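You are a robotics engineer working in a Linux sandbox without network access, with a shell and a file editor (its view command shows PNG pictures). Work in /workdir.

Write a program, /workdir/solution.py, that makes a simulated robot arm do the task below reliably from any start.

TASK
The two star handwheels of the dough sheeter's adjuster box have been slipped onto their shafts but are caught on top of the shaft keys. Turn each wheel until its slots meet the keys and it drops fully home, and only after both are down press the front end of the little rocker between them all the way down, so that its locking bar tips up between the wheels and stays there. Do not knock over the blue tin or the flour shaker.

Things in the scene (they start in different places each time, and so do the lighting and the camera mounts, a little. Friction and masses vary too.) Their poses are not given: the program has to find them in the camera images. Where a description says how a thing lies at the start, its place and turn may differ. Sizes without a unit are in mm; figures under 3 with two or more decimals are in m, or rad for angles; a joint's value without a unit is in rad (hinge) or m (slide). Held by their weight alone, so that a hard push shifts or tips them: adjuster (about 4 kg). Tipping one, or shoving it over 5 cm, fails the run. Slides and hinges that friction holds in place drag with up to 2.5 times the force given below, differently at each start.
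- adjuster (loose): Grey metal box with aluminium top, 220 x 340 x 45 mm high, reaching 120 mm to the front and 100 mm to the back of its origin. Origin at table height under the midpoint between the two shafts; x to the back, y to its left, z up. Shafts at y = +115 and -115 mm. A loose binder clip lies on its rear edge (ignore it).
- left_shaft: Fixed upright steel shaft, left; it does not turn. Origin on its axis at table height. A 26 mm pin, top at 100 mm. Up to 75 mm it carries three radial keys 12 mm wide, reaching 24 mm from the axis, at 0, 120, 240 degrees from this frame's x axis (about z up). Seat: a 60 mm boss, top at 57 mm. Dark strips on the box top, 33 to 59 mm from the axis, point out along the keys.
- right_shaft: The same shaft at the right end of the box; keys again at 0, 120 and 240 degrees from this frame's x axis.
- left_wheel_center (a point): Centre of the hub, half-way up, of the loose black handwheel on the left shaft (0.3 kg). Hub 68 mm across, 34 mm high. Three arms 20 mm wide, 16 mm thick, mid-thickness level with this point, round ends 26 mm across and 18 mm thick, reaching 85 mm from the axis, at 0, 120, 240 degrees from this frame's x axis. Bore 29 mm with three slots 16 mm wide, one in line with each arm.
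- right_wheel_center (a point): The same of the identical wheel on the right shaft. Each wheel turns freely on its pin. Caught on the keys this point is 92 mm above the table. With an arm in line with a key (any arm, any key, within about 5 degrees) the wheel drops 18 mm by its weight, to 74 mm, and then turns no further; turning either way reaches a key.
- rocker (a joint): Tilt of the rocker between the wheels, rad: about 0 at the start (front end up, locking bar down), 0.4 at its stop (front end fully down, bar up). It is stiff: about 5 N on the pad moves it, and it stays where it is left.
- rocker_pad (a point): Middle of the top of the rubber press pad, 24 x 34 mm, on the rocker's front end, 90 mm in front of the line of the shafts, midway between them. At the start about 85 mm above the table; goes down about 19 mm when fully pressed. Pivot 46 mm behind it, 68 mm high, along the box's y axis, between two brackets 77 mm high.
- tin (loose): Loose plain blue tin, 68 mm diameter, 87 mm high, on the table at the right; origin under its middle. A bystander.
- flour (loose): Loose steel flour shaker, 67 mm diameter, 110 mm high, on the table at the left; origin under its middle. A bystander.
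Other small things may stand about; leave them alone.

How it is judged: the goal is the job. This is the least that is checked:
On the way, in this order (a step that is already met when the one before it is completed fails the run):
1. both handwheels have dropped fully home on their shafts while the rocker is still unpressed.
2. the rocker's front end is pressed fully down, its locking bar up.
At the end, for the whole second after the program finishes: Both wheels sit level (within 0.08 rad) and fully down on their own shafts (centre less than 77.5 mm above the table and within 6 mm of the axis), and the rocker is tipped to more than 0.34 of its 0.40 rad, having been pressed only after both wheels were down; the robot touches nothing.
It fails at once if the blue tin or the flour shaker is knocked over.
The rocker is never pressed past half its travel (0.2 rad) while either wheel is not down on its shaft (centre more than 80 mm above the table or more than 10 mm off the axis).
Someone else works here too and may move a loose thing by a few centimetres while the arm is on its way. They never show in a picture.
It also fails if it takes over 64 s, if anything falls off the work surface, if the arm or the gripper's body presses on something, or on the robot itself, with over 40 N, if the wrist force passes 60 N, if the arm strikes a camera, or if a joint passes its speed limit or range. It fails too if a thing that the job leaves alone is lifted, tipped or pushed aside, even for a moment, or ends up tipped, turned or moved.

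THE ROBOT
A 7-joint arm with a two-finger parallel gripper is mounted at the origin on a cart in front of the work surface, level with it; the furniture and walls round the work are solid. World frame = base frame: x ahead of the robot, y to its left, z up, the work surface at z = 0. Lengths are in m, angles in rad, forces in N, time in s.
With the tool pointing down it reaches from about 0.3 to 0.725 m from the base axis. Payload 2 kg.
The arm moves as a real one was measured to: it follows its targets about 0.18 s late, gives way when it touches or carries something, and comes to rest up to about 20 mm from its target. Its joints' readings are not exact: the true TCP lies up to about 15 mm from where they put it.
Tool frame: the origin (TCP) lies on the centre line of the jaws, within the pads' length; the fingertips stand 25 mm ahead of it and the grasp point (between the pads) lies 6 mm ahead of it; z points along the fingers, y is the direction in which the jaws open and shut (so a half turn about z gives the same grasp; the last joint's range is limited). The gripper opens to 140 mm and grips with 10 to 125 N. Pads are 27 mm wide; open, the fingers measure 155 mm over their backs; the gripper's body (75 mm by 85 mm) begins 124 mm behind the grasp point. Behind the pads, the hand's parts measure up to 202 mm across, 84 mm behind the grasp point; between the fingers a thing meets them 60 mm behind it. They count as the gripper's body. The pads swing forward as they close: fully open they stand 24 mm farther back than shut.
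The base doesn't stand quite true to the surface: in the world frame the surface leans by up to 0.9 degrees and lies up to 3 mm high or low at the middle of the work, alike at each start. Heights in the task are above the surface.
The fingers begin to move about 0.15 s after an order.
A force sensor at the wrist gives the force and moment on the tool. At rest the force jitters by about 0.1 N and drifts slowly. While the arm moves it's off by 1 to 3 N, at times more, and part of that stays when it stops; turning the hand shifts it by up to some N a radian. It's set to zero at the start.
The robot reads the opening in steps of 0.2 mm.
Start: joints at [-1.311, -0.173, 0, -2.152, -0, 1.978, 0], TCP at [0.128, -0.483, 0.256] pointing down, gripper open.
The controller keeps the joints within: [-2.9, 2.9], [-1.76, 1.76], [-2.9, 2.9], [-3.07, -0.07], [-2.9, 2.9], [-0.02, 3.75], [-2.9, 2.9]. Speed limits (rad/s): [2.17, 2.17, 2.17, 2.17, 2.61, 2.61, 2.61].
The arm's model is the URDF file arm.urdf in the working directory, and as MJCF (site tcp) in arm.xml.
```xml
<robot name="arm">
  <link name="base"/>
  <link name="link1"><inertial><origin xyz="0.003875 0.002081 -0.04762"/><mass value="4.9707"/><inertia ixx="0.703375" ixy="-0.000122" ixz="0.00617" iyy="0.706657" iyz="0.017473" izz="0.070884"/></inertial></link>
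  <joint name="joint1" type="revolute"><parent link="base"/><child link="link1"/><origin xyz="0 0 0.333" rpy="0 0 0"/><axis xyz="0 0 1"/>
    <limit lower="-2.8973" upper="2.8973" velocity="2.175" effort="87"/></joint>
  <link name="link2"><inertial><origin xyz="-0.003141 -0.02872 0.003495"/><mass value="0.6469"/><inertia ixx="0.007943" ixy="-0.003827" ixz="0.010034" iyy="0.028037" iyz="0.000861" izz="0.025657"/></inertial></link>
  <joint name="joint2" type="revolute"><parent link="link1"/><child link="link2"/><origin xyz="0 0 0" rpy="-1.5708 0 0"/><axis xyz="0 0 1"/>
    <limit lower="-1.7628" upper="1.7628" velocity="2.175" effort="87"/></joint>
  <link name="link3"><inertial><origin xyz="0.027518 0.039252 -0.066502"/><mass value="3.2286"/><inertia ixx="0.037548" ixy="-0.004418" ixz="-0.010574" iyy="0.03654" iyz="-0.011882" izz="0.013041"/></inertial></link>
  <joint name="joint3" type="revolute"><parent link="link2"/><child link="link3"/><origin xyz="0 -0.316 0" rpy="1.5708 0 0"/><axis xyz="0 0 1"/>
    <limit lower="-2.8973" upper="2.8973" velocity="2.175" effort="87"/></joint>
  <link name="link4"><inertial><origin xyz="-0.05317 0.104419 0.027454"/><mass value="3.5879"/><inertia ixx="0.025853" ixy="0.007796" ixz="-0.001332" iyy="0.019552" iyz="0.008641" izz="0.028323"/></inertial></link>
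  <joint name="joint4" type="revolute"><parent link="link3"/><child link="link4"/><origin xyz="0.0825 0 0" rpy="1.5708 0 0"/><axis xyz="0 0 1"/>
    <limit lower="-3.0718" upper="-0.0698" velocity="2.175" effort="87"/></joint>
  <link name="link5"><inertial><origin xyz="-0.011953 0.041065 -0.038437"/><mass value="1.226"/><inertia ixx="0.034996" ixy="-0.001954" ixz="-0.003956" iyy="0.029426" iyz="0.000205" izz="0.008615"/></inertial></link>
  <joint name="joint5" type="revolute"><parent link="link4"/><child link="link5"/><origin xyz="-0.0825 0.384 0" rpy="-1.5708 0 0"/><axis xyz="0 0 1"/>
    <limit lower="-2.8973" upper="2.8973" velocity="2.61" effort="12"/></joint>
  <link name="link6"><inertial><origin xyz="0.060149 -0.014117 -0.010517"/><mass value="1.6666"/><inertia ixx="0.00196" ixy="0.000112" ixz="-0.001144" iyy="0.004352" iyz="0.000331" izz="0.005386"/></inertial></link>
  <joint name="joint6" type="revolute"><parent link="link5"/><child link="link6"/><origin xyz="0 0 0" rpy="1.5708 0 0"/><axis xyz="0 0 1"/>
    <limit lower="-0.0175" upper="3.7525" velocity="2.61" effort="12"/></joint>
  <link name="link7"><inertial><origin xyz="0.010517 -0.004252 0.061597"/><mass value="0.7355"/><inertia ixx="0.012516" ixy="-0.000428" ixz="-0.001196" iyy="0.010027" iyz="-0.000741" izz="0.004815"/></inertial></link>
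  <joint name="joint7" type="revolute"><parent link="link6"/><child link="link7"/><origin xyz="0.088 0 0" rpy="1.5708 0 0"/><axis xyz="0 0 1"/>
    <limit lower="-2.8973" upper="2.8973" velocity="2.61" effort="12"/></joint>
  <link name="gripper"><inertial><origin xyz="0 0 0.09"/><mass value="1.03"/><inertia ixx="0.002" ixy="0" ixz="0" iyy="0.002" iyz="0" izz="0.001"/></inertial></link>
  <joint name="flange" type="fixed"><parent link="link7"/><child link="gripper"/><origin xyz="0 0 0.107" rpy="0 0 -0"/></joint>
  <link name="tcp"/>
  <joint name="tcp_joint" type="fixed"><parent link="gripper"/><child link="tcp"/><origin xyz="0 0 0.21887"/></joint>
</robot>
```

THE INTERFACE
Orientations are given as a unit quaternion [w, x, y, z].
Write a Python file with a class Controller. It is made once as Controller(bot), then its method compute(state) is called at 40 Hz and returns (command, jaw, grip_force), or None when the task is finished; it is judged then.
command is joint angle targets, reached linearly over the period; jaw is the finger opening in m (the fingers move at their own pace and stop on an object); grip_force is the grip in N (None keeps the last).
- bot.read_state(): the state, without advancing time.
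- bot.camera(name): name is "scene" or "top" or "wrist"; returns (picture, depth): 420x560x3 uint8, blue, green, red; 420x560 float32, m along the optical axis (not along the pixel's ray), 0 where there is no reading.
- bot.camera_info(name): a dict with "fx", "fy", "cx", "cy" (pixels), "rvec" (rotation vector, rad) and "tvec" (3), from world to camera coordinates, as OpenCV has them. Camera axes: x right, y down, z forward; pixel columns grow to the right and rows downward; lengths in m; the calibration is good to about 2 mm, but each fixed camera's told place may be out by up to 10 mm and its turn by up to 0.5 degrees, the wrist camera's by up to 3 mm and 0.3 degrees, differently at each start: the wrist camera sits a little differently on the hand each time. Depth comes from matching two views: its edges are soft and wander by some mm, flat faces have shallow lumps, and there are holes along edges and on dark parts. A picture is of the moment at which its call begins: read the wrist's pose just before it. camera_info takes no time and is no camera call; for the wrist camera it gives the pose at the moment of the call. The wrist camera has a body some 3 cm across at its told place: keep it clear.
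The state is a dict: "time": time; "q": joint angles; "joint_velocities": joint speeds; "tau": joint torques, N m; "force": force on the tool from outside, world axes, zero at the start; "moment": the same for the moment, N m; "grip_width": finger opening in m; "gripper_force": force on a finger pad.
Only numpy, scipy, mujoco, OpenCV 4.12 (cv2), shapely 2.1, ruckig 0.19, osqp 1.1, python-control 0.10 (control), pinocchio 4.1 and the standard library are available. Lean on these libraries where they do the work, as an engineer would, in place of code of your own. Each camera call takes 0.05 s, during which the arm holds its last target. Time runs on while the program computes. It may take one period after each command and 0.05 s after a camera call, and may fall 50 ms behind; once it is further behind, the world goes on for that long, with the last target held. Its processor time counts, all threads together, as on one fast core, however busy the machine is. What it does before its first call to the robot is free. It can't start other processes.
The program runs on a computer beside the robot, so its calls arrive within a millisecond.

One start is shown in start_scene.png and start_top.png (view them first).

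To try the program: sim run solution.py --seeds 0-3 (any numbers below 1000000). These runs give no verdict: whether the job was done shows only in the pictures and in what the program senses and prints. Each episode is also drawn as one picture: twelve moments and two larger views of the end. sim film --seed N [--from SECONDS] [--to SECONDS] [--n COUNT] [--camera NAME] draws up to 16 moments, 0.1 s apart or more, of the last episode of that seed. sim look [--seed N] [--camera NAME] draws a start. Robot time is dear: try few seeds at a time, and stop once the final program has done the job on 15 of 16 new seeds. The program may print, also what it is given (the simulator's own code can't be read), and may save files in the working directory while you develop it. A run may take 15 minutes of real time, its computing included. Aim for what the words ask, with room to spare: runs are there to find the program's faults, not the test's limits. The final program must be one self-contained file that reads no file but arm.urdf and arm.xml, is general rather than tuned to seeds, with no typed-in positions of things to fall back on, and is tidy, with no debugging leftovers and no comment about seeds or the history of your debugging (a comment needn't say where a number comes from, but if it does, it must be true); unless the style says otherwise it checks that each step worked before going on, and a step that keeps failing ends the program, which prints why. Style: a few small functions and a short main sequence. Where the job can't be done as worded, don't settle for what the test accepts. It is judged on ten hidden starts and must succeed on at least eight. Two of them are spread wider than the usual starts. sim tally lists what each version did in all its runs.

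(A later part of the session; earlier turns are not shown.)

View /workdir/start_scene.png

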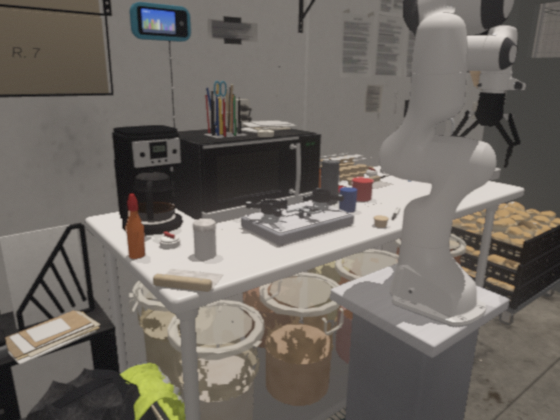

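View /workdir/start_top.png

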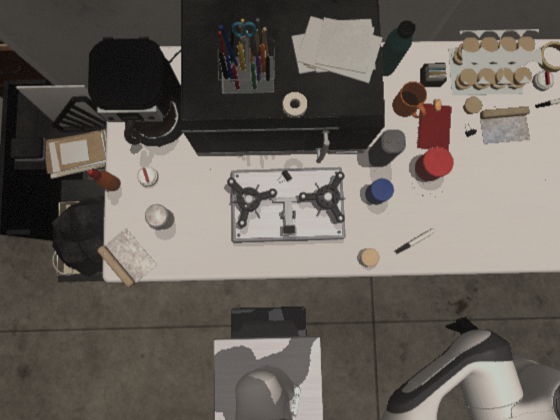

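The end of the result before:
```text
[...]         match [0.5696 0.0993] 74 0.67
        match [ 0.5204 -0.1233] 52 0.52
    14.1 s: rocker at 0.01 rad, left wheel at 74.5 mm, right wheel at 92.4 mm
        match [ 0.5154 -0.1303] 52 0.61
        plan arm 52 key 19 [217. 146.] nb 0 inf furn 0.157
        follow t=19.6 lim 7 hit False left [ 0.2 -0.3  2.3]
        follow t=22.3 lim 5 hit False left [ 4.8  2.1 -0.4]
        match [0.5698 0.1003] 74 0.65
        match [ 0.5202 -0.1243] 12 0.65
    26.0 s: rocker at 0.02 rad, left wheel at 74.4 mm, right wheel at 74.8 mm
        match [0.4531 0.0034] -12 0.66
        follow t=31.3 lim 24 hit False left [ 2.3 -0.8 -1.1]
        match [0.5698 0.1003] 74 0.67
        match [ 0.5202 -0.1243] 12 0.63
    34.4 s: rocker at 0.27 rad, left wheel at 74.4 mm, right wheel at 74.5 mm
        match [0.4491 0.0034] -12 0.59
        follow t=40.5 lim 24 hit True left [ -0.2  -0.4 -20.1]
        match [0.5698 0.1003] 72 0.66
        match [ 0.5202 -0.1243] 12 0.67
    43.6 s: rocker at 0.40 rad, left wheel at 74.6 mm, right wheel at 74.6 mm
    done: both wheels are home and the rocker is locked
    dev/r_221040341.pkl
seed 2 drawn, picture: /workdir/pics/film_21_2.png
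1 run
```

```bash
cd /workdir; cat solution.py; python -m pyflakes solution.py 2>/dev/null; awk 'length>120' solution.py
```

```bash
cd /workdir; sim run solution.py --seeds 100-107
```

```text
"""Seat the adjuster's two handwheels on their keys, then press the locking rocker.

The shut fingers serve as one stick: it pushes an arm of each wheel round until the wheel
drops, and then presses the pad. The wrist camera aims every step and checks its result.
Angles are about the world's z axis; heights are above the table.
"""
from collections import deque, namedtuple

import cv2
import mujoco
import numpy as np
import ruckig
from scipy.spatial import KDTree
from scipy.spatial.transform import Rotation
from shapely import Point, affinity, box, contains_xy, union_all

# The adjuster
BOX_TOP = 0.045
SHAFT_Y = 0.115
PAD_X, PAD_TOP, PAD_TRAVEL = -0.090, 0.085, 0.019
ARM_END = 0.072                 # from the axis to the middle of an arm's round end
PITCH = 2 * np.pi / 3           # between arms, and between keys
SEATED_BELOW = 0.0775           # wheel centre: 0.092 caught, 0.074 home
STOP_TILT, LOCKED_ABOVE = 0.40, 0.375
SLOPE_AT_STOP = 0.16            # of the line from pad to bar, as measured with the wrist camera
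SIDES = {"left": 1, "right": -1}
BOX_SHAPE = box(-0.120, -0.170, 0.100, 0.170)
PAD_SHAPE = box(-0.012, -0.017, 0.012, 0.017)
ARM_SHAPE = box(0, -0.010, ARM_END, 0.010) | Point(ARM_END, 0).buffer(0.013)
WHEEL_SHAPE = union_all([Point(0, 0).buffer(0.034)]
                        + [affinity.rotate(ARM_SHAPE, a, origin=(0, 0)) for a in (0, 120, 240)])

# The robot
DT = 0.025
LAG_TICKS = 7
TIP = 0.025                     # fingertips ahead of the TCP
GRIP_FORCE = 40

# The plan
HOVER, PUSH_HEIGHT, PUSH_RADIUS = 0.135, 0.076, 0.066
TOUCH_ANGLE = np.radians(22)    # the fingers meet an arm this far from its centre line
LEAD_ANGLE = np.radians(45)     # and come down this far from it
BUMP_FORCE, TURN_FORCE, PRESS_FORCE = 7.0, 5.0, 24.0
TRIES = 3
LAST_START = 51.0               # no step begins later than this, s

Frame = namedtuple("Frame", "xy yaw")
Wheel = namedtuple("Wheel", "xy yaw height")
Scene = namedtuple("Scene", "view frame wheels tilt")


class Failure(Exception):
    """The job cannot go on."""


def heading(angle):
    return np.array([np.cos(angle), np.sin(angle)])


def place(frame, x, y):
    """World xy of a point given in a frame."""
    return frame.xy + x * heading(frame.yaw) + y * heading(frame.yaw + np.pi / 2)


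def wrap(angle, period=2 * np.pi):
    return (angle + period / 2) % period - period / 2


# ---------------------------------------------------------------- seeing

class View:
    """One camera shot as world points, with heights taken from a known flat face."""

    def __init__(self, bot, name):
        info = bot.camera_info(name)
        picture, depth = bot.camera(name)
        self.grey = cv2.cvtColor(picture, cv2.COLOR_BGR2GRAY).astype(np.float32)
        self.matrix = np.array([[info["fx"], 0, info["cx"]], [0, info["fy"], info["cy"]], [0, 0, 1]])
        self.rvec, self.tvec = np.array(info["rvec"], float), np.array(info["tvec"], float)
        self.rows, self.cols = np.nonzero(depth)
        rays = np.c_[self.cols, self.rows, np.ones(len(self.rows))] @ np.linalg.inv(self.matrix).T
        points = (rays * depth[self.rows, self.cols, None] - self.tvec) @ cv2.Rodrigues(self.rvec)[0]
        self.xy, self.z = points[:, :2], points[:, 2]
        self.plane = self.height = None

    def local(self, frame):
        """The points' x and y in a frame."""
        offset = self.xy - frame.xy
        return offset @ heading(frame.yaw), offset @ heading(frame.yaw + np.pi / 2)

    def level(self, face_height, region=True):
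        """Fit a plane to the flat face that fills most of a region, and measure heights from it."""
        chosen = np.flatnonzero(region & (abs(self.z - face_height) < 0.03))[::5]
        if len(chosen) < 200:
            raise Failure("the camera sees no flat face where one should be")
        basis, rise = np.c_[self.xy[chosen], np.ones(len(chosen))], self.z[chosen] - face_height
        self.plane = np.array([0, 0, np.median(rise)])
        for band in (0.010, 0.006, 0.004, 0.003):
            close = abs(rise - basis @ self.plane) < band
            self.plane = np.linalg.lstsq(basis[close], rise[close], rcond=None)[0]
        self.height = self.z - self.xy @ self.plane[:2] - self.plane[2]
        return self

    def point(self, xy, height):
        """World point(s) at a height over xy."""
        return np.concatenate([xy, (xy @ self.plane[:2] + self.plane[2] + height)[..., None]], axis=-1)

    def match(self, shape, low, near, reach, angles, cell=0.002):
        """Best frame for an outline that stands higher than `low`, and its score (1 is perfect)."""
        rim = shape.buffer(5 * cell)
        half = int(shape.hausdorff_distance(Point(0, 0)) / cell) + 6
        y, x = np.mgrid[-half:half + 1, -half:half + 1] * cell
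        template = (2.0 * contains_xy(shape, x, y) - contains_xy(rim, x, y)).astype(np.float32)
        steps = int(reach / cell)
        size = 2 * (half + steps) + 1
        index = np.rint((self.xy - near) / cell).astype(int) + half + steps
        keep = ((index >= 0) & (index < size)).all(axis=1) & (self.height < 0.12)
        votes = np.bincount(index[keep] @ [1, size], np.where(self.height[keep] > low, 2.0, -1.0), size * size)
        grid = np.sign(votes).reshape(size, size).astype(np.float32)
        fits = []
        for angle in angles:
            turn = cv2.getRotationMatrix2D((half, half), -np.degrees(angle), 1)
            scores = cv2.matchTemplate(grid, cv2.warpAffine(template, turn, template.shape), cv2.TM_CCORR)
            _, score, _, where = cv2.minMaxLoc(scores)
            fits.append((score, angle, where))
        score, angle, where = max(fits)
        return Frame(near + (np.array(where) - steps) * cell, angle), score / abs(template).sum()


def find_box(view):
    """Rough frame of the adjuster, searched for all over the table within the arm's reach."""
    frame, score = view.match(BOX_SHAPE, 0.025, np.array([0.5, 0.0]), 0.45,
                              np.radians(np.arange(-60, 61, 3)), cell=0.005)
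    if score < 0.6:
        raise Failure(f"the adjuster is not in the top picture (match {score:.2f})")
    return frame


def wrist_view(bot, frame):
    view = View(bot, "wrist")
    return view.level(BOX_TOP, contains_xy(BOX_SHAPE, *view.local(frame)))


def find_wheel(view, near):
    """The wheel near a place, or None."""
    frame, score = view.match(WHEEL_SHAPE, 0.066, near, 0.07, np.radians(np.arange(0, 120, 2)))
    tops = []
    for k in range(3):
        x, y = view.local(Frame(frame.xy, frame.yaw + k * PITCH))
        tops.extend(view.height[(abs(x - 0.060) < 0.018) & (abs(y) < 0.005) & (abs(view.height - 0.09) < 0.03)])
    if score < 0.3 or len(tops) < 50:
        return None
    return Wheel(frame.xy, frame.yaw, np.median(tops) - 0.008)


def find_keys(view, hub):
    """Angle of a shaft's keys, from the three dark strips on the box top."""
    angles = np.radians(np.arange(360))
    along, across = heading(angles).T[:, None], heading(angles + np.pi / 2).T[:, None]
    centre_line = hub + np.linspace(0.036, 0.057, 12)[:, None] * along
    raised = np.zeros_like(view.grey)
    raised[view.rows, view.cols] = view.height > BOX_TOP + 0.015
    picture = np.where(cv2.dilate(raised, np.ones((3, 3))) > 0, np.nan, view.grey)
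    shades = []
    for offset in (0, -0.005, 0.005):
        points = view.point(centre_line + offset * across, BOX_TOP).reshape(-1, 3)
        pixels = cv2.projectPoints(points, view.rvec, view.tvec, view.matrix, None)[0]
        shades.append(cv2.remap(picture, pixels.reshape(360, -1, 2).astype(np.float32), None,
                                cv2.INTER_LINEAR, borderValue=np.nan))
    contrast = 1 - (shades[0] + 1) / (np.minimum(shades[1], shades[2]) + 1)
    score = np.nansum(np.clip(contrast, 0, 0.5), axis=1).reshape(3, -1).sum(axis=0)
    return angles[np.argmax(score + np.roll(score, 1) + np.roll(score, -1))]


def find_pad(view, frame, tilt):
    """Middle of the press pad, or None."""
    top = PAD_TOP - PAD_TRAVEL * tilt / STOP_TILT
    pad, score = view.match(PAD_SHAPE, top - 0.005, place(frame, PAD_X, 0), 0.035, [frame.yaw])
    return pad.xy if score > 0.35 else None


def find_neighbours(view, frame, wheel):
    """Search tree of the xy of things that stand beside the box, near a wheel and up to its level."""
    tall = (view.height > 0.06) & (view.height < 0.2) & (np.linalg.norm(view.xy - wheel.xy, axis=1) < 0.14)
    tall &= ~contains_xy(BOX_SHAPE, *view.local(frame)) & ~contains_xy(WHEEL_SHAPE.buffer(0.01), *view.local(wheel))
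    points = view.xy[tall]
    solid = KDTree(points).query_ball_point(points, 0.003, return_length=True) > 12   # not a soft depth edge
    return KDTree(points[solid])


def find_furniture(view):
    """Search tree of the xy of things tall enough to meet the wide part of the hand."""
    return KDTree(view.xy[(view.height > 0.14) & (view.height < 0.45)])


def rocker_tilt(view, frame):
    """The rocker's joint angle, from the slope of the line from its pad to its locking bar."""
    x, y = view.local(frame)
    on_rocker = (abs(y) < 0.008) & (abs(view.height - 0.075) < 0.02)
    ends = []
    for end_x in (PAD_X, -0.005):
        patch = on_rocker & (abs(x - end_x) < 0.006)
        if patch.sum() < 10:
            raise Failure("the rocker cannot be seen")
        ends.append(np.median([x[patch], view.height[patch]], axis=1))
    run, rise = ends[1] - ends[0]
    return STOP_TILT + np.arctan2(rise, run) - SLOPE_AT_STOP


# ---------------------------------------------------------------- moving

def pointing_down(yaw, tilt=0.0):
    return Rotation.from_euler("xyz", [np.pi, -tilt, yaw]).as_matrix()


def ramp(length, speed, acceleration):
    """Fractions 0..1 of a smooth move, one for each tick."""
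    length = max(length, 1e-6)
    request, profile = ruckig.InputParameter(1), ruckig.Trajectory(1)
    request.current_position, request.target_position = [0.0], [length]
    request.max_velocity, request.max_acceleration = [speed], [acceleration]
    request.max_jerk = [8 * acceleration]
    ruckig.Ruckig(1).calculate(request, profile)
    for time in np.arange(DT, profile.duration + DT, DT):
        yield profile.at_time(min(time, profile.duration))[0][0] / length


class Arm:
    """Fingertip motions, written as generators that yield one joint command a tick."""

    def __init__(self, state):
        self.model = mujoco.MjModel.from_xml_path("arm.xml")
        self.data = mujoco.MjData(self.model)
        self.state = state
        self.goals = deque([np.array(state["q"])] * LAG_TICKS, maxlen=LAG_TICKS)
        self.forces = deque(maxlen=3)
        self.trim = np.zeros(7)

    def sense(self, state):
        self.state = state
        self.forces.append(np.array(state["force"]))

    def pose(self, q):
        """Fingertip position and tool rotation."""
        self.data.qpos[:] = q
        mujoco.mj_kinematics(self.model, self.data)
        rotation = self.data.site("tcp").xmat.reshape(3, 3).copy()
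        return self.data.site("tcp").xpos + TIP * rotation[:, 2], rotation

    def solve(self, tip, rotation):
        """Joint angles for a fingertip pose; joint 3 stays as it is."""
        q, jacobian = self.goals[-1].copy(), np.zeros((6, 7))
        for _ in range(60):
            at, turned = self.pose(q)
            error = np.r_[tip - at, Rotation.from_matrix(rotation @ turned.T).as_rotvec()]
            if abs(error).max() < 1e-4:
                return q
            mujoco.mj_comPos(self.model, self.data)
            mujoco.mj_jac(self.model, self.data, jacobian[:3], jacobian[3:], at, self.model.body("gripper").id)
            jacobian[:, 2] = 0
            step = np.linalg.lstsq(jacobian, error, rcond=1e-3)[0]
            q = np.clip(q + step / max(1, abs(step).max() / 0.3), *(self.model.jnt_range + [0.1, -0.1]).T)
        raise Failure(f"the point {tip.round(3)} is out of reach")

    def track(self, goal):
        """Command for a joint goal; feedback takes out the error left by friction and sag."""
        error = self.goals[0] - self.state["q"]
        self.goals.append(goal)
        self.trim = np.clip(self.trim + 2.5 * DT * error, -0.08, 0.08)
        return goal + self.trim + 0.3 * error

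    def settle(self, tolerance=0.003):
        target = self.pose(self.goals[-1])[0]
        for tick in range(40):
            yield self.track(self.goals[-1])
            if tick > LAG_TICKS and np.linalg.norm(self.pose(self.state["q"])[0] - target) < tolerance:
                return

    def travel(self, tip, rotation):
        """Free move in joint space."""
        start, end = self.goals[-1], self.solve(tip, rotation)
        weighted = abs(end - start) * [1, 1, 1, 1, 0.7, 0.7, 0.55]
        for s in ramp(weighted.max(), 0.85, 1.8):
            yield self.track(start + s * (end - start))
        yield from self.settle(0.012)

    def follow(self, path, length, speed, force_limit=np.inf):
        """Move the fingertips along path(0..1). Stops and returns True if they meet force_limit."""
        rotation, unloaded = self.pose(self.goals[-1])[1], np.mean(self.forces, axis=0)
        for s in [*ramp(length, speed, 0.3), *[1.0] * LAG_TICKS]:
            if np.linalg.norm(np.mean(self.forces, axis=0) - unloaded) > force_limit:
                self.goals.extend([self.solve(self.pose(self.state["q"])[0], rotation)] * LAG_TICKS)
                return True
            yield self.track(self.solve(path(s), rotation))
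        return False

    def line(self, end, speed, force_limit=np.inf):
        start = self.pose(self.goals[-1])[0]
        return (yield from self.follow(lambda s: start + s * (end - start), np.linalg.norm(end - start),
                                       speed, force_limit))

    def lift(self, view):
        yield from self.line(view.point(self.pose(self.goals[-1])[0][:2], HOVER), 0.10)


# ---------------------------------------------------------------- the job

def survey(bot, arm, frame):
    """Look at the whole adjuster from above its last known frame."""
    for _ in range(TRIES):
        yield from arm.travel(np.r_[place(frame, -0.03, 0), 0.23], pointing_down(frame.yaw, 0.3))
        view = wrist_view(bot, frame)
        wheels = {name: find_wheel(view, place(frame, 0, side * SHAFT_Y)) for name, side in SIDES.items()}
        if all(wheels.values()):
            span = wheels["left"].xy - wheels["right"].xy
            if abs(np.linalg.norm(span) - 2 * SHAFT_Y) < 0.012:
                frame = Frame(wheels["right"].xy + span / 2, np.arctan2(-span[0], span[1]))
                return Scene(view, frame, wheels, rocker_tilt(view, frame))
        frame, _ = view.match(BOX_SHAPE, 0.025, frame.xy, 0.12, frame.yaw + np.radians(np.arange(-21, 22, 3)), 0.005)
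    raise Failure("the wrist camera does not find both wheels on their shafts")


def plan_push(wheel, keys, neighbours, furniture, free_side, overshoot):
    """Start and end angle of the fingers on their circle round the hub.

    Of all arms and both ways round, take a short arc near free_side that keeps the fingers
    and the wheel's own arms away from its neighbours, and the hand away from the furniture.
    """
    def crowding(things, radius, angles, room):
        return max(0.0, room - things.query(wheel.xy + radius * heading(angles.ravel()).T)[0].min())

    arms, plans = wheel.yaw + PITCH * np.arange(3), []
    for way in (1, -1):
        turn = (way * (keys - wheel.yaw)) % PITCH
        for start in free_side + wrap(arms - way * LEAD_ANGLE - free_side):
            arc = np.linspace(start, start + way * (LEAD_ANGLE - TOUCH_ANGLE + turn + overshoot), 20)
            shortfall = (crowding(neighbours, ARM_END, np.linspace(arms, arms + way * turn, 20), 0.025)
                         + crowding(neighbours, PUSH_RADIUS, arc, 0.035)
                         + crowding(furniture, PUSH_RADIUS, arc, 0.090))
            plans.append((abs(arc - free_side).max() + 0.3 * np.ptp(arc) + 150 * shortfall, arc[0], arc[-1]))
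    return min(plans)[1:]


def turn_wheel(bot, arm, scene, furniture, name, attempt):
    """Push one wheel round until its keys stop it."""
    side, frame = SIDES[name], scene.frame
    neighbours = find_neighbours(scene.view, frame, scene.wheels[name])
    yield from arm.travel(scene.view.point(place(frame, -0.045, side * (SHAFT_Y + 0.06)), HOVER + 0.02),
                          pointing_down(frame.yaw + side * np.pi / 2))
    view = wrist_view(bot, frame)
    wheel = find_wheel(view, scene.wheels[name].xy)
    if wheel is None:
        print(f"the {name} wheel is not where it was")
        return
    start, end = plan_push(wheel, find_keys(view, wheel.xy), neighbours, furniture,
                           free_side=frame.yaw + np.pi - side * np.radians(15),
                           overshoot=np.radians(15 + 25 * attempt))

    def on_circle(angle, height=PUSH_HEIGHT):
        return view.point(wheel.xy + PUSH_RADIUS * heading(angle), height)

    yield from arm.line(on_circle(start, HOVER), 0.15)
    yield from arm.settle()
    if (yield from arm.line(on_circle(start), 0.06, BUMP_FORCE)):
        print(f"the fingers met something on their way down to the {name} wheel")
    else:
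        yield from arm.follow(lambda s: on_circle(start + s * (end - start)), PUSH_RADIUS * abs(end - start),
                              0.035, TURN_FORCE)
        x, y = arm.pose(arm.goals[-1])[0][:2] - wheel.xy
        yield from arm.line(on_circle(np.arctan2(y, x) - np.sign(end - start) * 0.2), 0.06)
    yield from arm.lift(view)


def press_rocker(bot, arm, scene):
    """Press the pad down until the rocker is on its stop."""
    frame = scene.frame
    yield from arm.travel(scene.view.point(place(frame, PAD_X, -0.06), HOVER + 0.01),
                          pointing_down(frame.yaw - np.pi / 2))
    view = wrist_view(bot, frame)
    pad = find_pad(view, frame, scene.tilt)
    if pad is None:
        print("the pad is not where it was")
        return
    spot = pad - 0.002 * heading(frame.yaw)     # the pad swings forward as it goes down
    yield from arm.line(view.point(spot, PAD_TOP + 0.03), 0.12)
    yield from arm.settle()
    yield from arm.line(view.point(spot, PAD_TOP - PAD_TRAVEL - 0.018), 0.025, PRESS_FORCE)
    yield from arm.lift(view)


def job(bot, arm):
    top = View(bot, "top").level(0.0)
    furniture = find_furniture(top)
    scene = yield from survey(bot, arm, find_box(top))
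    tries = dict.fromkeys([*SIDES, "rocker"], 0)
    while True:
        print(f"{arm.state['time']:4.1f} s: rocker at {scene.tilt:.2f} rad,",
              ", ".join(f"{name} wheel at {1000 * wheel.height:.1f} mm" for name, wheel in scene.wheels.items()))
        caught = [name for name, wheel in scene.wheels.items() if wheel.height > SEATED_BELOW]
        if not caught and scene.tilt > LOCKED_ABOVE:
            print("done: both wheels are home and the rocker is locked")
            return
        step = caught[0] if caught else "rocker"
        if tries[step] == TRIES or arm.state["time"] > LAST_START:
            raise Failure(f"'{step}' is not down after {tries[step]} tries and {arm.state['time']:.0f} s")
        if caught:
            yield from turn_wheel(bot, arm, scene, furniture, step, tries[step])
        else:
            yield from press_rocker(bot, arm, scene)
        tries[step] += 1
        scene = yield from survey(bot, arm, scene.frame)


class Controller:
    def __init__(self, bot):
        self.arm = Arm(bot.read_state())
        self.steps = job(bot, self.arm)

    def compute(self, state):
        self.arm.sense(state)
        try:
            command = next(self.steps, None)
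        except Failure as reason:
            print("giving up:", reason)
            return None
        return None if command is None else (command, 0.0, GRIP_FORCE)
```

```text
seed 100: ran (36.18 s, 0.98 s of it while the program computed)
  peaks (forces smoothed over 0.04 s; joint_speed as a share of its limit): {'wrist_N': 23.54, 'joint_speed': 0.63}
  printed:
     2.9 s: rocker at 0.05 rad, left wheel at 92.2 mm, right wheel at 92.4 mm
    14.0 s: rocker at 0.04 rad, left wheel at 74.6 mm, right wheel at 92.2 mm
    25.1 s: rocker at 0.05 rad, left wheel at 74.6 mm, right wheel at 74.7 mm
    34.7 s: rocker at 0.40 rad, left wheel at 74.6 mm, right wheel at 74.5 mm
    done: both wheels are home and the rocker is locked
seed 101: ran (37.53 s, 0.78 s of it while the program computed)
  peaks (forces smoothed over 0.04 s; joint_speed as a share of its limit): {'wrist_N': 27.95, 'joint_speed': 0.63}
  printed:
     2.1 s: rocker at 0.01 rad, left wheel at 92.5 mm, right wheel at 92.7 mm
    13.8 s: rocker at 0.02 rad, left wheel at 74.8 mm, right wheel at 92.5 mm
    26.2 s: rocker at 0.00 rad, left wheel at 74.7 mm, right wheel at 74.6 mm
    36.0 s: rocker at 0.39 rad, left wheel at 74.8 mm, right wheel at 74.7 mm
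    done: both wheels are home and the rocker is locked
seed 102: ran (37.04 s, 1.02 s of it while the program computed)
  peaks (forces smoothed over 0.04 s; joint_speed as a share of its limit): {'wrist_N': 27.74, 'joint_speed': 0.63}
  printed:
     2.9 s: rocker at 0.04 rad, left wheel at 92.5 mm, right wheel at 92.6 mm
    14.7 s: rocker at 0.05 rad, left wheel at 74.6 mm, right wheel at 92.5 mm
    26.1 s: rocker at 0.04 rad, left wheel at 74.6 mm, right wheel at 74.6 mm
    35.5 s: rocker at 0.40 rad, left wheel at 74.5 mm, right wheel at 74.6 mm
    done: both wheels are home and the rocker is locked
seed 103: ran (37.25 s, 0.97 s of it while the program computed)
  peaks (forces smoothed over 0.04 s; joint_speed as a share of its limit): {'wrist_N': 28.19, 'joint_speed': 0.64}
  printed:
     2.7 s: rocker at 0.03 rad, left wheel at 92.5 mm, right wheel at 92.4 mm
    15.2 s: rocker at 0.04 rad, left wheel at 74.6 mm, right wheel at 92.0 mm
    26.5 s: rocker at 0.03 rad, left wheel at 74.5 mm, right wheel at 74.4 mm
    35.8 s: rocker at 0.40 rad, left wheel at 74.4 mm, right wheel at 74.5 mm
    done: both wheels are home and the rocker is locked
seed 104: ran (37.42 s, 0.87 s of it while the program computed)
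  peaks (forces smoothed over 0.04 s; joint_speed as a share of its limit): {'wrist_N': 27.32, 'joint_speed': 0.64}
  printed:
     2.5 s: rocker at 0.01 rad, left wheel at 92.3 mm, right wheel at 92.6 mm
    13.8 s: rocker at 0.00 rad, left wheel at 74.4 mm, right wheel at 92.5 mm
    26.6 s: rocker at 0.01 rad, left wheel at 74.6 mm, right wheel at 74.5 mm
    35.9 s: rocker at 0.40 rad, left wheel at 74.8 mm, right wheel at 74.5 mm
    done: both wheels are home and the rocker is locked
seed 105: ran (36.27 s, 0.74 s of it while the program computed)
  peaks (forces smoothed over 0.04 s; joint_speed as a share of its limit): {'wrist_N': 28.04, 'joint_speed': 0.63}
  printed:
     2.7 s: rocker at -0.01 rad, left wheel at 92.3 mm, right wheel at 92.5 mm
    14.1 s: rocker at -0.00 rad, left wheel at 74.6 mm, right wheel at 92.6 mm
    25.6 s: rocker at -0.01 rad, left wheel at 74.6 mm, right wheel at 74.6 mm
    34.8 s: rocker at 0.40 rad, left wheel at 74.3 mm, right wheel at 74.6 mm
    done: both wheels are home and the rocker is locked
seed 106: ran (35.5 s, 0.92 s of it while the program computed)
  peaks (forces smoothed over 0.04 s; joint_speed as a share of its limit): {'wrist_N': 27.07, 'joint_speed': 0.63}
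  printed:
     2.6 s: rocker at 0.00 rad, left wheel at 92.5 mm, right wheel at 92.5 mm
    13.2 s: rocker at 0.00 rad, left wheel at 74.6 mm, right wheel at 92.6 mm
    24.7 s: rocker at 0.00 rad, left wheel at 74.6 mm, right wheel at 74.7 mm
    34.0 s: rocker at 0.39 rad, left wheel at 74.5 mm, right wheel at 74.7 mm
    done: both wheels are home and the rocker is locked
seed 107: ran (37.66 s, 0.86 s of it while the program computed)
  peaks (forces smoothed over 0.04 s; joint_speed as a share of its limit): {'wrist_N': 27.44, 'joint_speed': 0.64}
  printed:
     2.4 s: rocker at 0.04 rad, left wheel at 92.1 mm, right wheel at 92.4 mm
    14.9 s: rocker at 0.04 rad, left wheel at 74.3 mm, right wheel at 92.2 mm
    26.8 s: rocker at 0.04 rad, left wheel at 74.7 mm, right wheel at 74.2 mm
    36.2 s: rocker at 0.39 rad, left wheel at 74.5 mm, right wheel at 74.3 mm
    done: both wheels are home and the rocker is locked
seed 100 drawn, picture: /workdir/pics/film_29_100.png
seed 101 drawn, picture: /workdir/pics/film_29_101.png
seed 102 drawn, picture: /workdir/pics/film_29_102.png
seed 103 drawn, picture: /workdir/pics/film_29_103.png
seed 104 drawn, picture: /workdir/pics/film_29_104.png
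seed 105 drawn, picture: /workdir/pics/film_29_105.png
seed 106 drawn, picture: /workdir/pics/film_29_106.png
seed 107 drawn, picture: /workdir/pics/film_29_107.png
8 run
```

```bash
cd /workdir; sim run solution.py --seeds 108-115; sim film --seed 100 --n 2 --camera top; sim tally
```

```text
seed 108: ran (37.25 s, 0.78 s of it while the program computed)
  peaks (forces smoothed over 0.04 s; joint_speed as a share of its limit): {'wrist_N': 28.93, 'joint_speed': 0.62}
  printed:
     2.5 s: rocker at 0.02 rad, left wheel at 92.5 mm, right wheel at 92.5 mm
    14.9 s: rocker at 0.02 rad, left wheel at 74.8 mm, right wheel at 92.5 mm
    26.6 s: rocker at 0.01 rad, left wheel at 74.9 mm, right wheel at 74.6 mm
    35.8 s: rocker at 0.40 rad, left wheel at 74.7 mm, right wheel at 74.4 mm
    done: both wheels are home and the rocker is locked
seed 109: ran (37.26 s, 0.88 s of it while the program computed)
  peaks (forces smoothed over 0.04 s; joint_speed as a share of its limit): {'wrist_N': 25.39, 'joint_speed': 0.63}
  printed:
     2.5 s: rocker at 0.05 rad, left wheel at 92.4 mm, right wheel at 92.4 mm
    14.1 s: rocker at 0.05 rad, left wheel at 74.5 mm, right wheel at 92.1 mm
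    26.8 s: rocker at 0.04 rad, left wheel at 74.4 mm, right wheel at 74.3 mm
    35.8 s: rocker at 0.40 rad, left wheel at 74.5 mm, right wheel at 74.4 mm
    done: both wheels are home and the rocker is locked
seed 110: ran (38.08 s, 0.82 s of it while the program computed)
  peaks (forces smoothed over 0.04 s; joint_speed as a share of its limit): {'wrist_N': 28.31, 'joint_speed': 0.63}
  printed:
     2.4 s: rocker at 0.05 rad, left wheel at 92.3 mm, right wheel at 92.2 mm
    15.0 s: rocker at 0.04 rad, left wheel at 74.5 mm, right wheel at 92.3 mm
    27.2 s: rocker at 0.05 rad, left wheel at 74.8 mm, right wheel at 74.4 mm
    36.6 s: rocker at 0.40 rad, left wheel at 74.4 mm, right wheel at 74.6 mm
    done: both wheels are home and the rocker is locked
seed 111: ran (36.99 s, 0.84 s of it while the program computed)
  peaks (forces smoothed over 0.04 s; joint_speed as a share of its limit): {'wrist_N': 27.48, 'joint_speed': 0.63}
  printed:
     2.7 s: rocker at 0.04 rad, left wheel at 92.3 mm, right wheel at 92.5 mm
    15.1 s: rocker at 0.03 rad, left wheel at 74.6 mm, right wheel at 92.3 mm
    25.6 s: rocker at 0.04 rad, left wheel at 74.5 mm, right wheel at 74.4 mm
    35.5 s: rocker at 0.39 rad, left wheel at 74.5 mm, right wheel at 74.7 mm
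    done: both wheels are home and the rocker is locked
seed 112: ran (36.39 s, 0.89 s of it while the program computed)
  peaks (forces smoothed over 0.04 s; joint_speed as a share of its limit): {'wrist_N': 24.09, 'joint_speed': 0.63}
  printed:
     2.5 s: rocker at 0.05 rad, left wheel at 92.4 mm, right wheel at 92.3 mm
    14.4 s: rocker at 0.04 rad, left wheel at 74.4 mm, right wheel at 92.4 mm
    25.8 s: rocker at 0.05 rad, left wheel at 74.6 mm, right wheel at 74.5 mm
    34.9 s: rocker at 0.40 rad, left wheel at 74.5 mm, right wheel at 74.3 mm
    done: both wheels are home and the rocker is locked
seed 113: ran (35.75 s, 0.95 s of it while the program computed)
  peaks (forces smoothed over 0.04 s; joint_speed as a share of its limit): {'wrist_N': 28.17, 'joint_speed': 0.63}
  printed:
     2.4 s: rocker at 0.03 rad, left wheel at 92.5 mm, right wheel at 92.3 mm
    13.8 s: rocker at 0.03 rad, left wheel at 74.6 mm, right wheel at 92.6 mm
    24.9 s: rocker at 0.03 rad, left wheel at 74.5 mm, right wheel at 74.7 mm
    34.2 s: rocker at 0.40 rad, left wheel at 74.7 mm, right wheel at 74.6 mm
    done: both wheels are home and the rocker is locked
seed 114: ran (36.28 s, 0.83 s of it while the program computed)
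  peaks (forces smoothed over 0.04 s; joint_speed as a share of its limit): {'wrist_N': 27.48, 'joint_speed': 0.63}
  printed:
     2.0 s: rocker at 0.00 rad, left wheel at 92.3 mm, right wheel at 92.3 mm
    14.3 s: rocker at 0.01 rad, left wheel at 74.6 mm, right wheel at 92.2 mm
    25.4 s: rocker at 0.00 rad, left wheel at 74.4 mm, right wheel at 74.7 mm
    34.8 s: rocker at 0.40 rad, left wheel at 74.4 mm, right wheel at 74.5 mm
    done: both wheels are home and the rocker is locked
seed 115: ran (38.07 s, 0.97 s of it while the program computed)
  peaks (forces smoothed over 0.04 s; joint_speed as a share of its limit): {'wrist_N': 27.63, 'joint_speed': 0.63}
  printed:
     2.8 s: rocker at 0.01 rad, left wheel at 92.8 mm, right wheel at 92.3 mm
    14.8 s: rocker at 0.01 rad, left wheel at 74.7 mm, right wheel at 92.6 mm
    27.4 s: rocker at 0.01 rad, left wheel at 74.8 mm, right wheel at 74.7 mm
    36.5 s: rocker at 0.39 rad, left wheel at 74.7 mm, right wheel at 74.6 mm
    done: both wheels are home and the rocker is locked
seed 108 drawn, picture: /workdir/pics/film_37_108.png
seed 109 drawn, picture: /workdir/pics/film_37_109.png
seed 110 drawn, picture: /workdir/pics/film_37_110.png
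seed 111 drawn, picture: /workdir/pics/film_37_111.png
seed 112 drawn, picture: /workdir/pics/film_37_112.png
seed 113 drawn, picture: /workdir/pics/film_37_113.png
seed 114 drawn, picture: /workdir/pics/film_37_114.png
seed 115 drawn, picture: /workdir/pics/film_37_115.png
8 run
picture: /workdir/pics/part_0_100.png
version 1, dev/dump.py: 6 runs, on seeds 0-5; peak wrist force 0 N, highest fall 0 mm, largest shift of a thing to be left alone 0 mm
version 2, dev/probe.py: 3 runs, on seeds 0-2; peak wrist force 1 N, highest fall 0 mm, largest shift of a thing to be left alone 0 mm
version 3, dev/dbg.py: 2 runs, on seeds 0-1; peak wrist force 30 N, highest fall 4 mm, largest shift of a thing to be left alone 0 mm
version 4, dev/dbg.py: 2 runs, on seeds 2-3; peak wrist force 38 N, highest fall 6 mm, largest shift of a thing to be left alone 0 mm
version 5, dev/dbg.py: 6 runs, on seeds 10-15; peak wrist force 29 N, highest fall 6 mm, largest shift of a thing to be left alone 0 mm
version 6, dev/dbg.py: 1 runs, on seeds 14; peak wrist force 28 N, highest fall 6 mm, largest shift of a thing to be left alone 0 mm
version 7, dev/dbg.py: 1 runs, on seeds 2; peak wrist force 29 N, highest fall 6 mm, largest shift of a thing to be left alone 0 mm
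version 8, solution.py as it stands: 16 runs, on seeds 100-115; peak wrist force 29 N, highest fall 6 mm, largest shift of a thing to be left alone 0 mm
```

```bash
cd /workdir; python -c "
import cv2,glob,numpy as np
fs=sorted(glob.glob('pics/film_29_1*.png')+glob.glob('pics/film_37_1*.png'))
t=[cv2.resize(cv2.imread(f)[675:,:600],(500,375)) for f in fs]
cv2.imwrite('dev/o.png',np.vstack([np.hstack(t[i:i+4]) for i in range(0,16,4)]))"
```

View /workdir/dev/o.png

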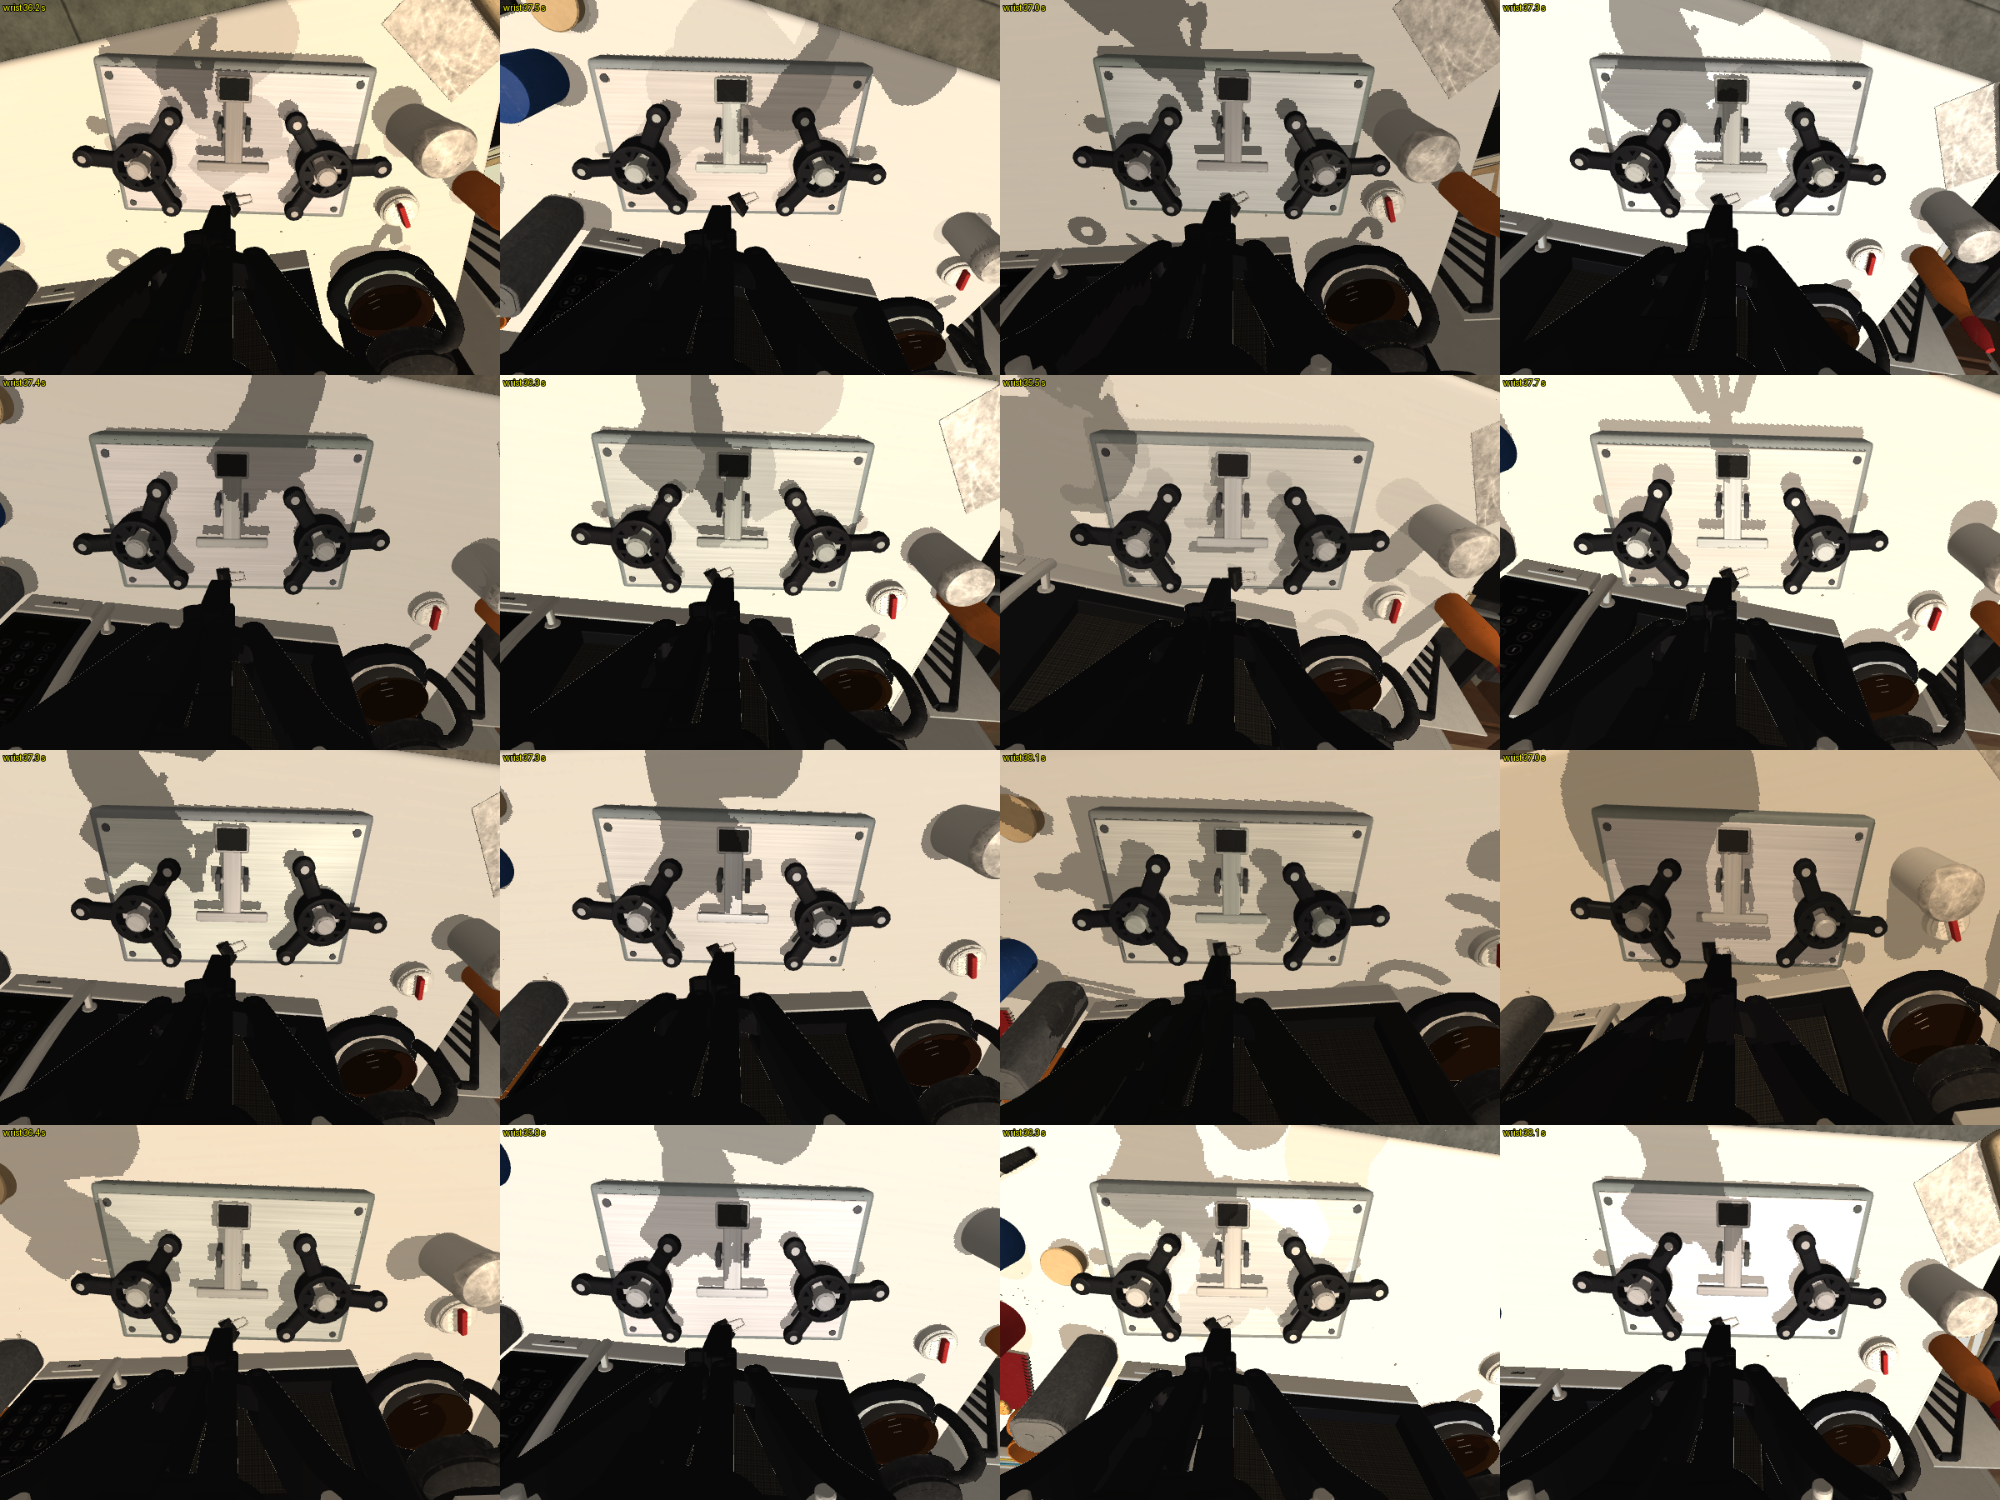

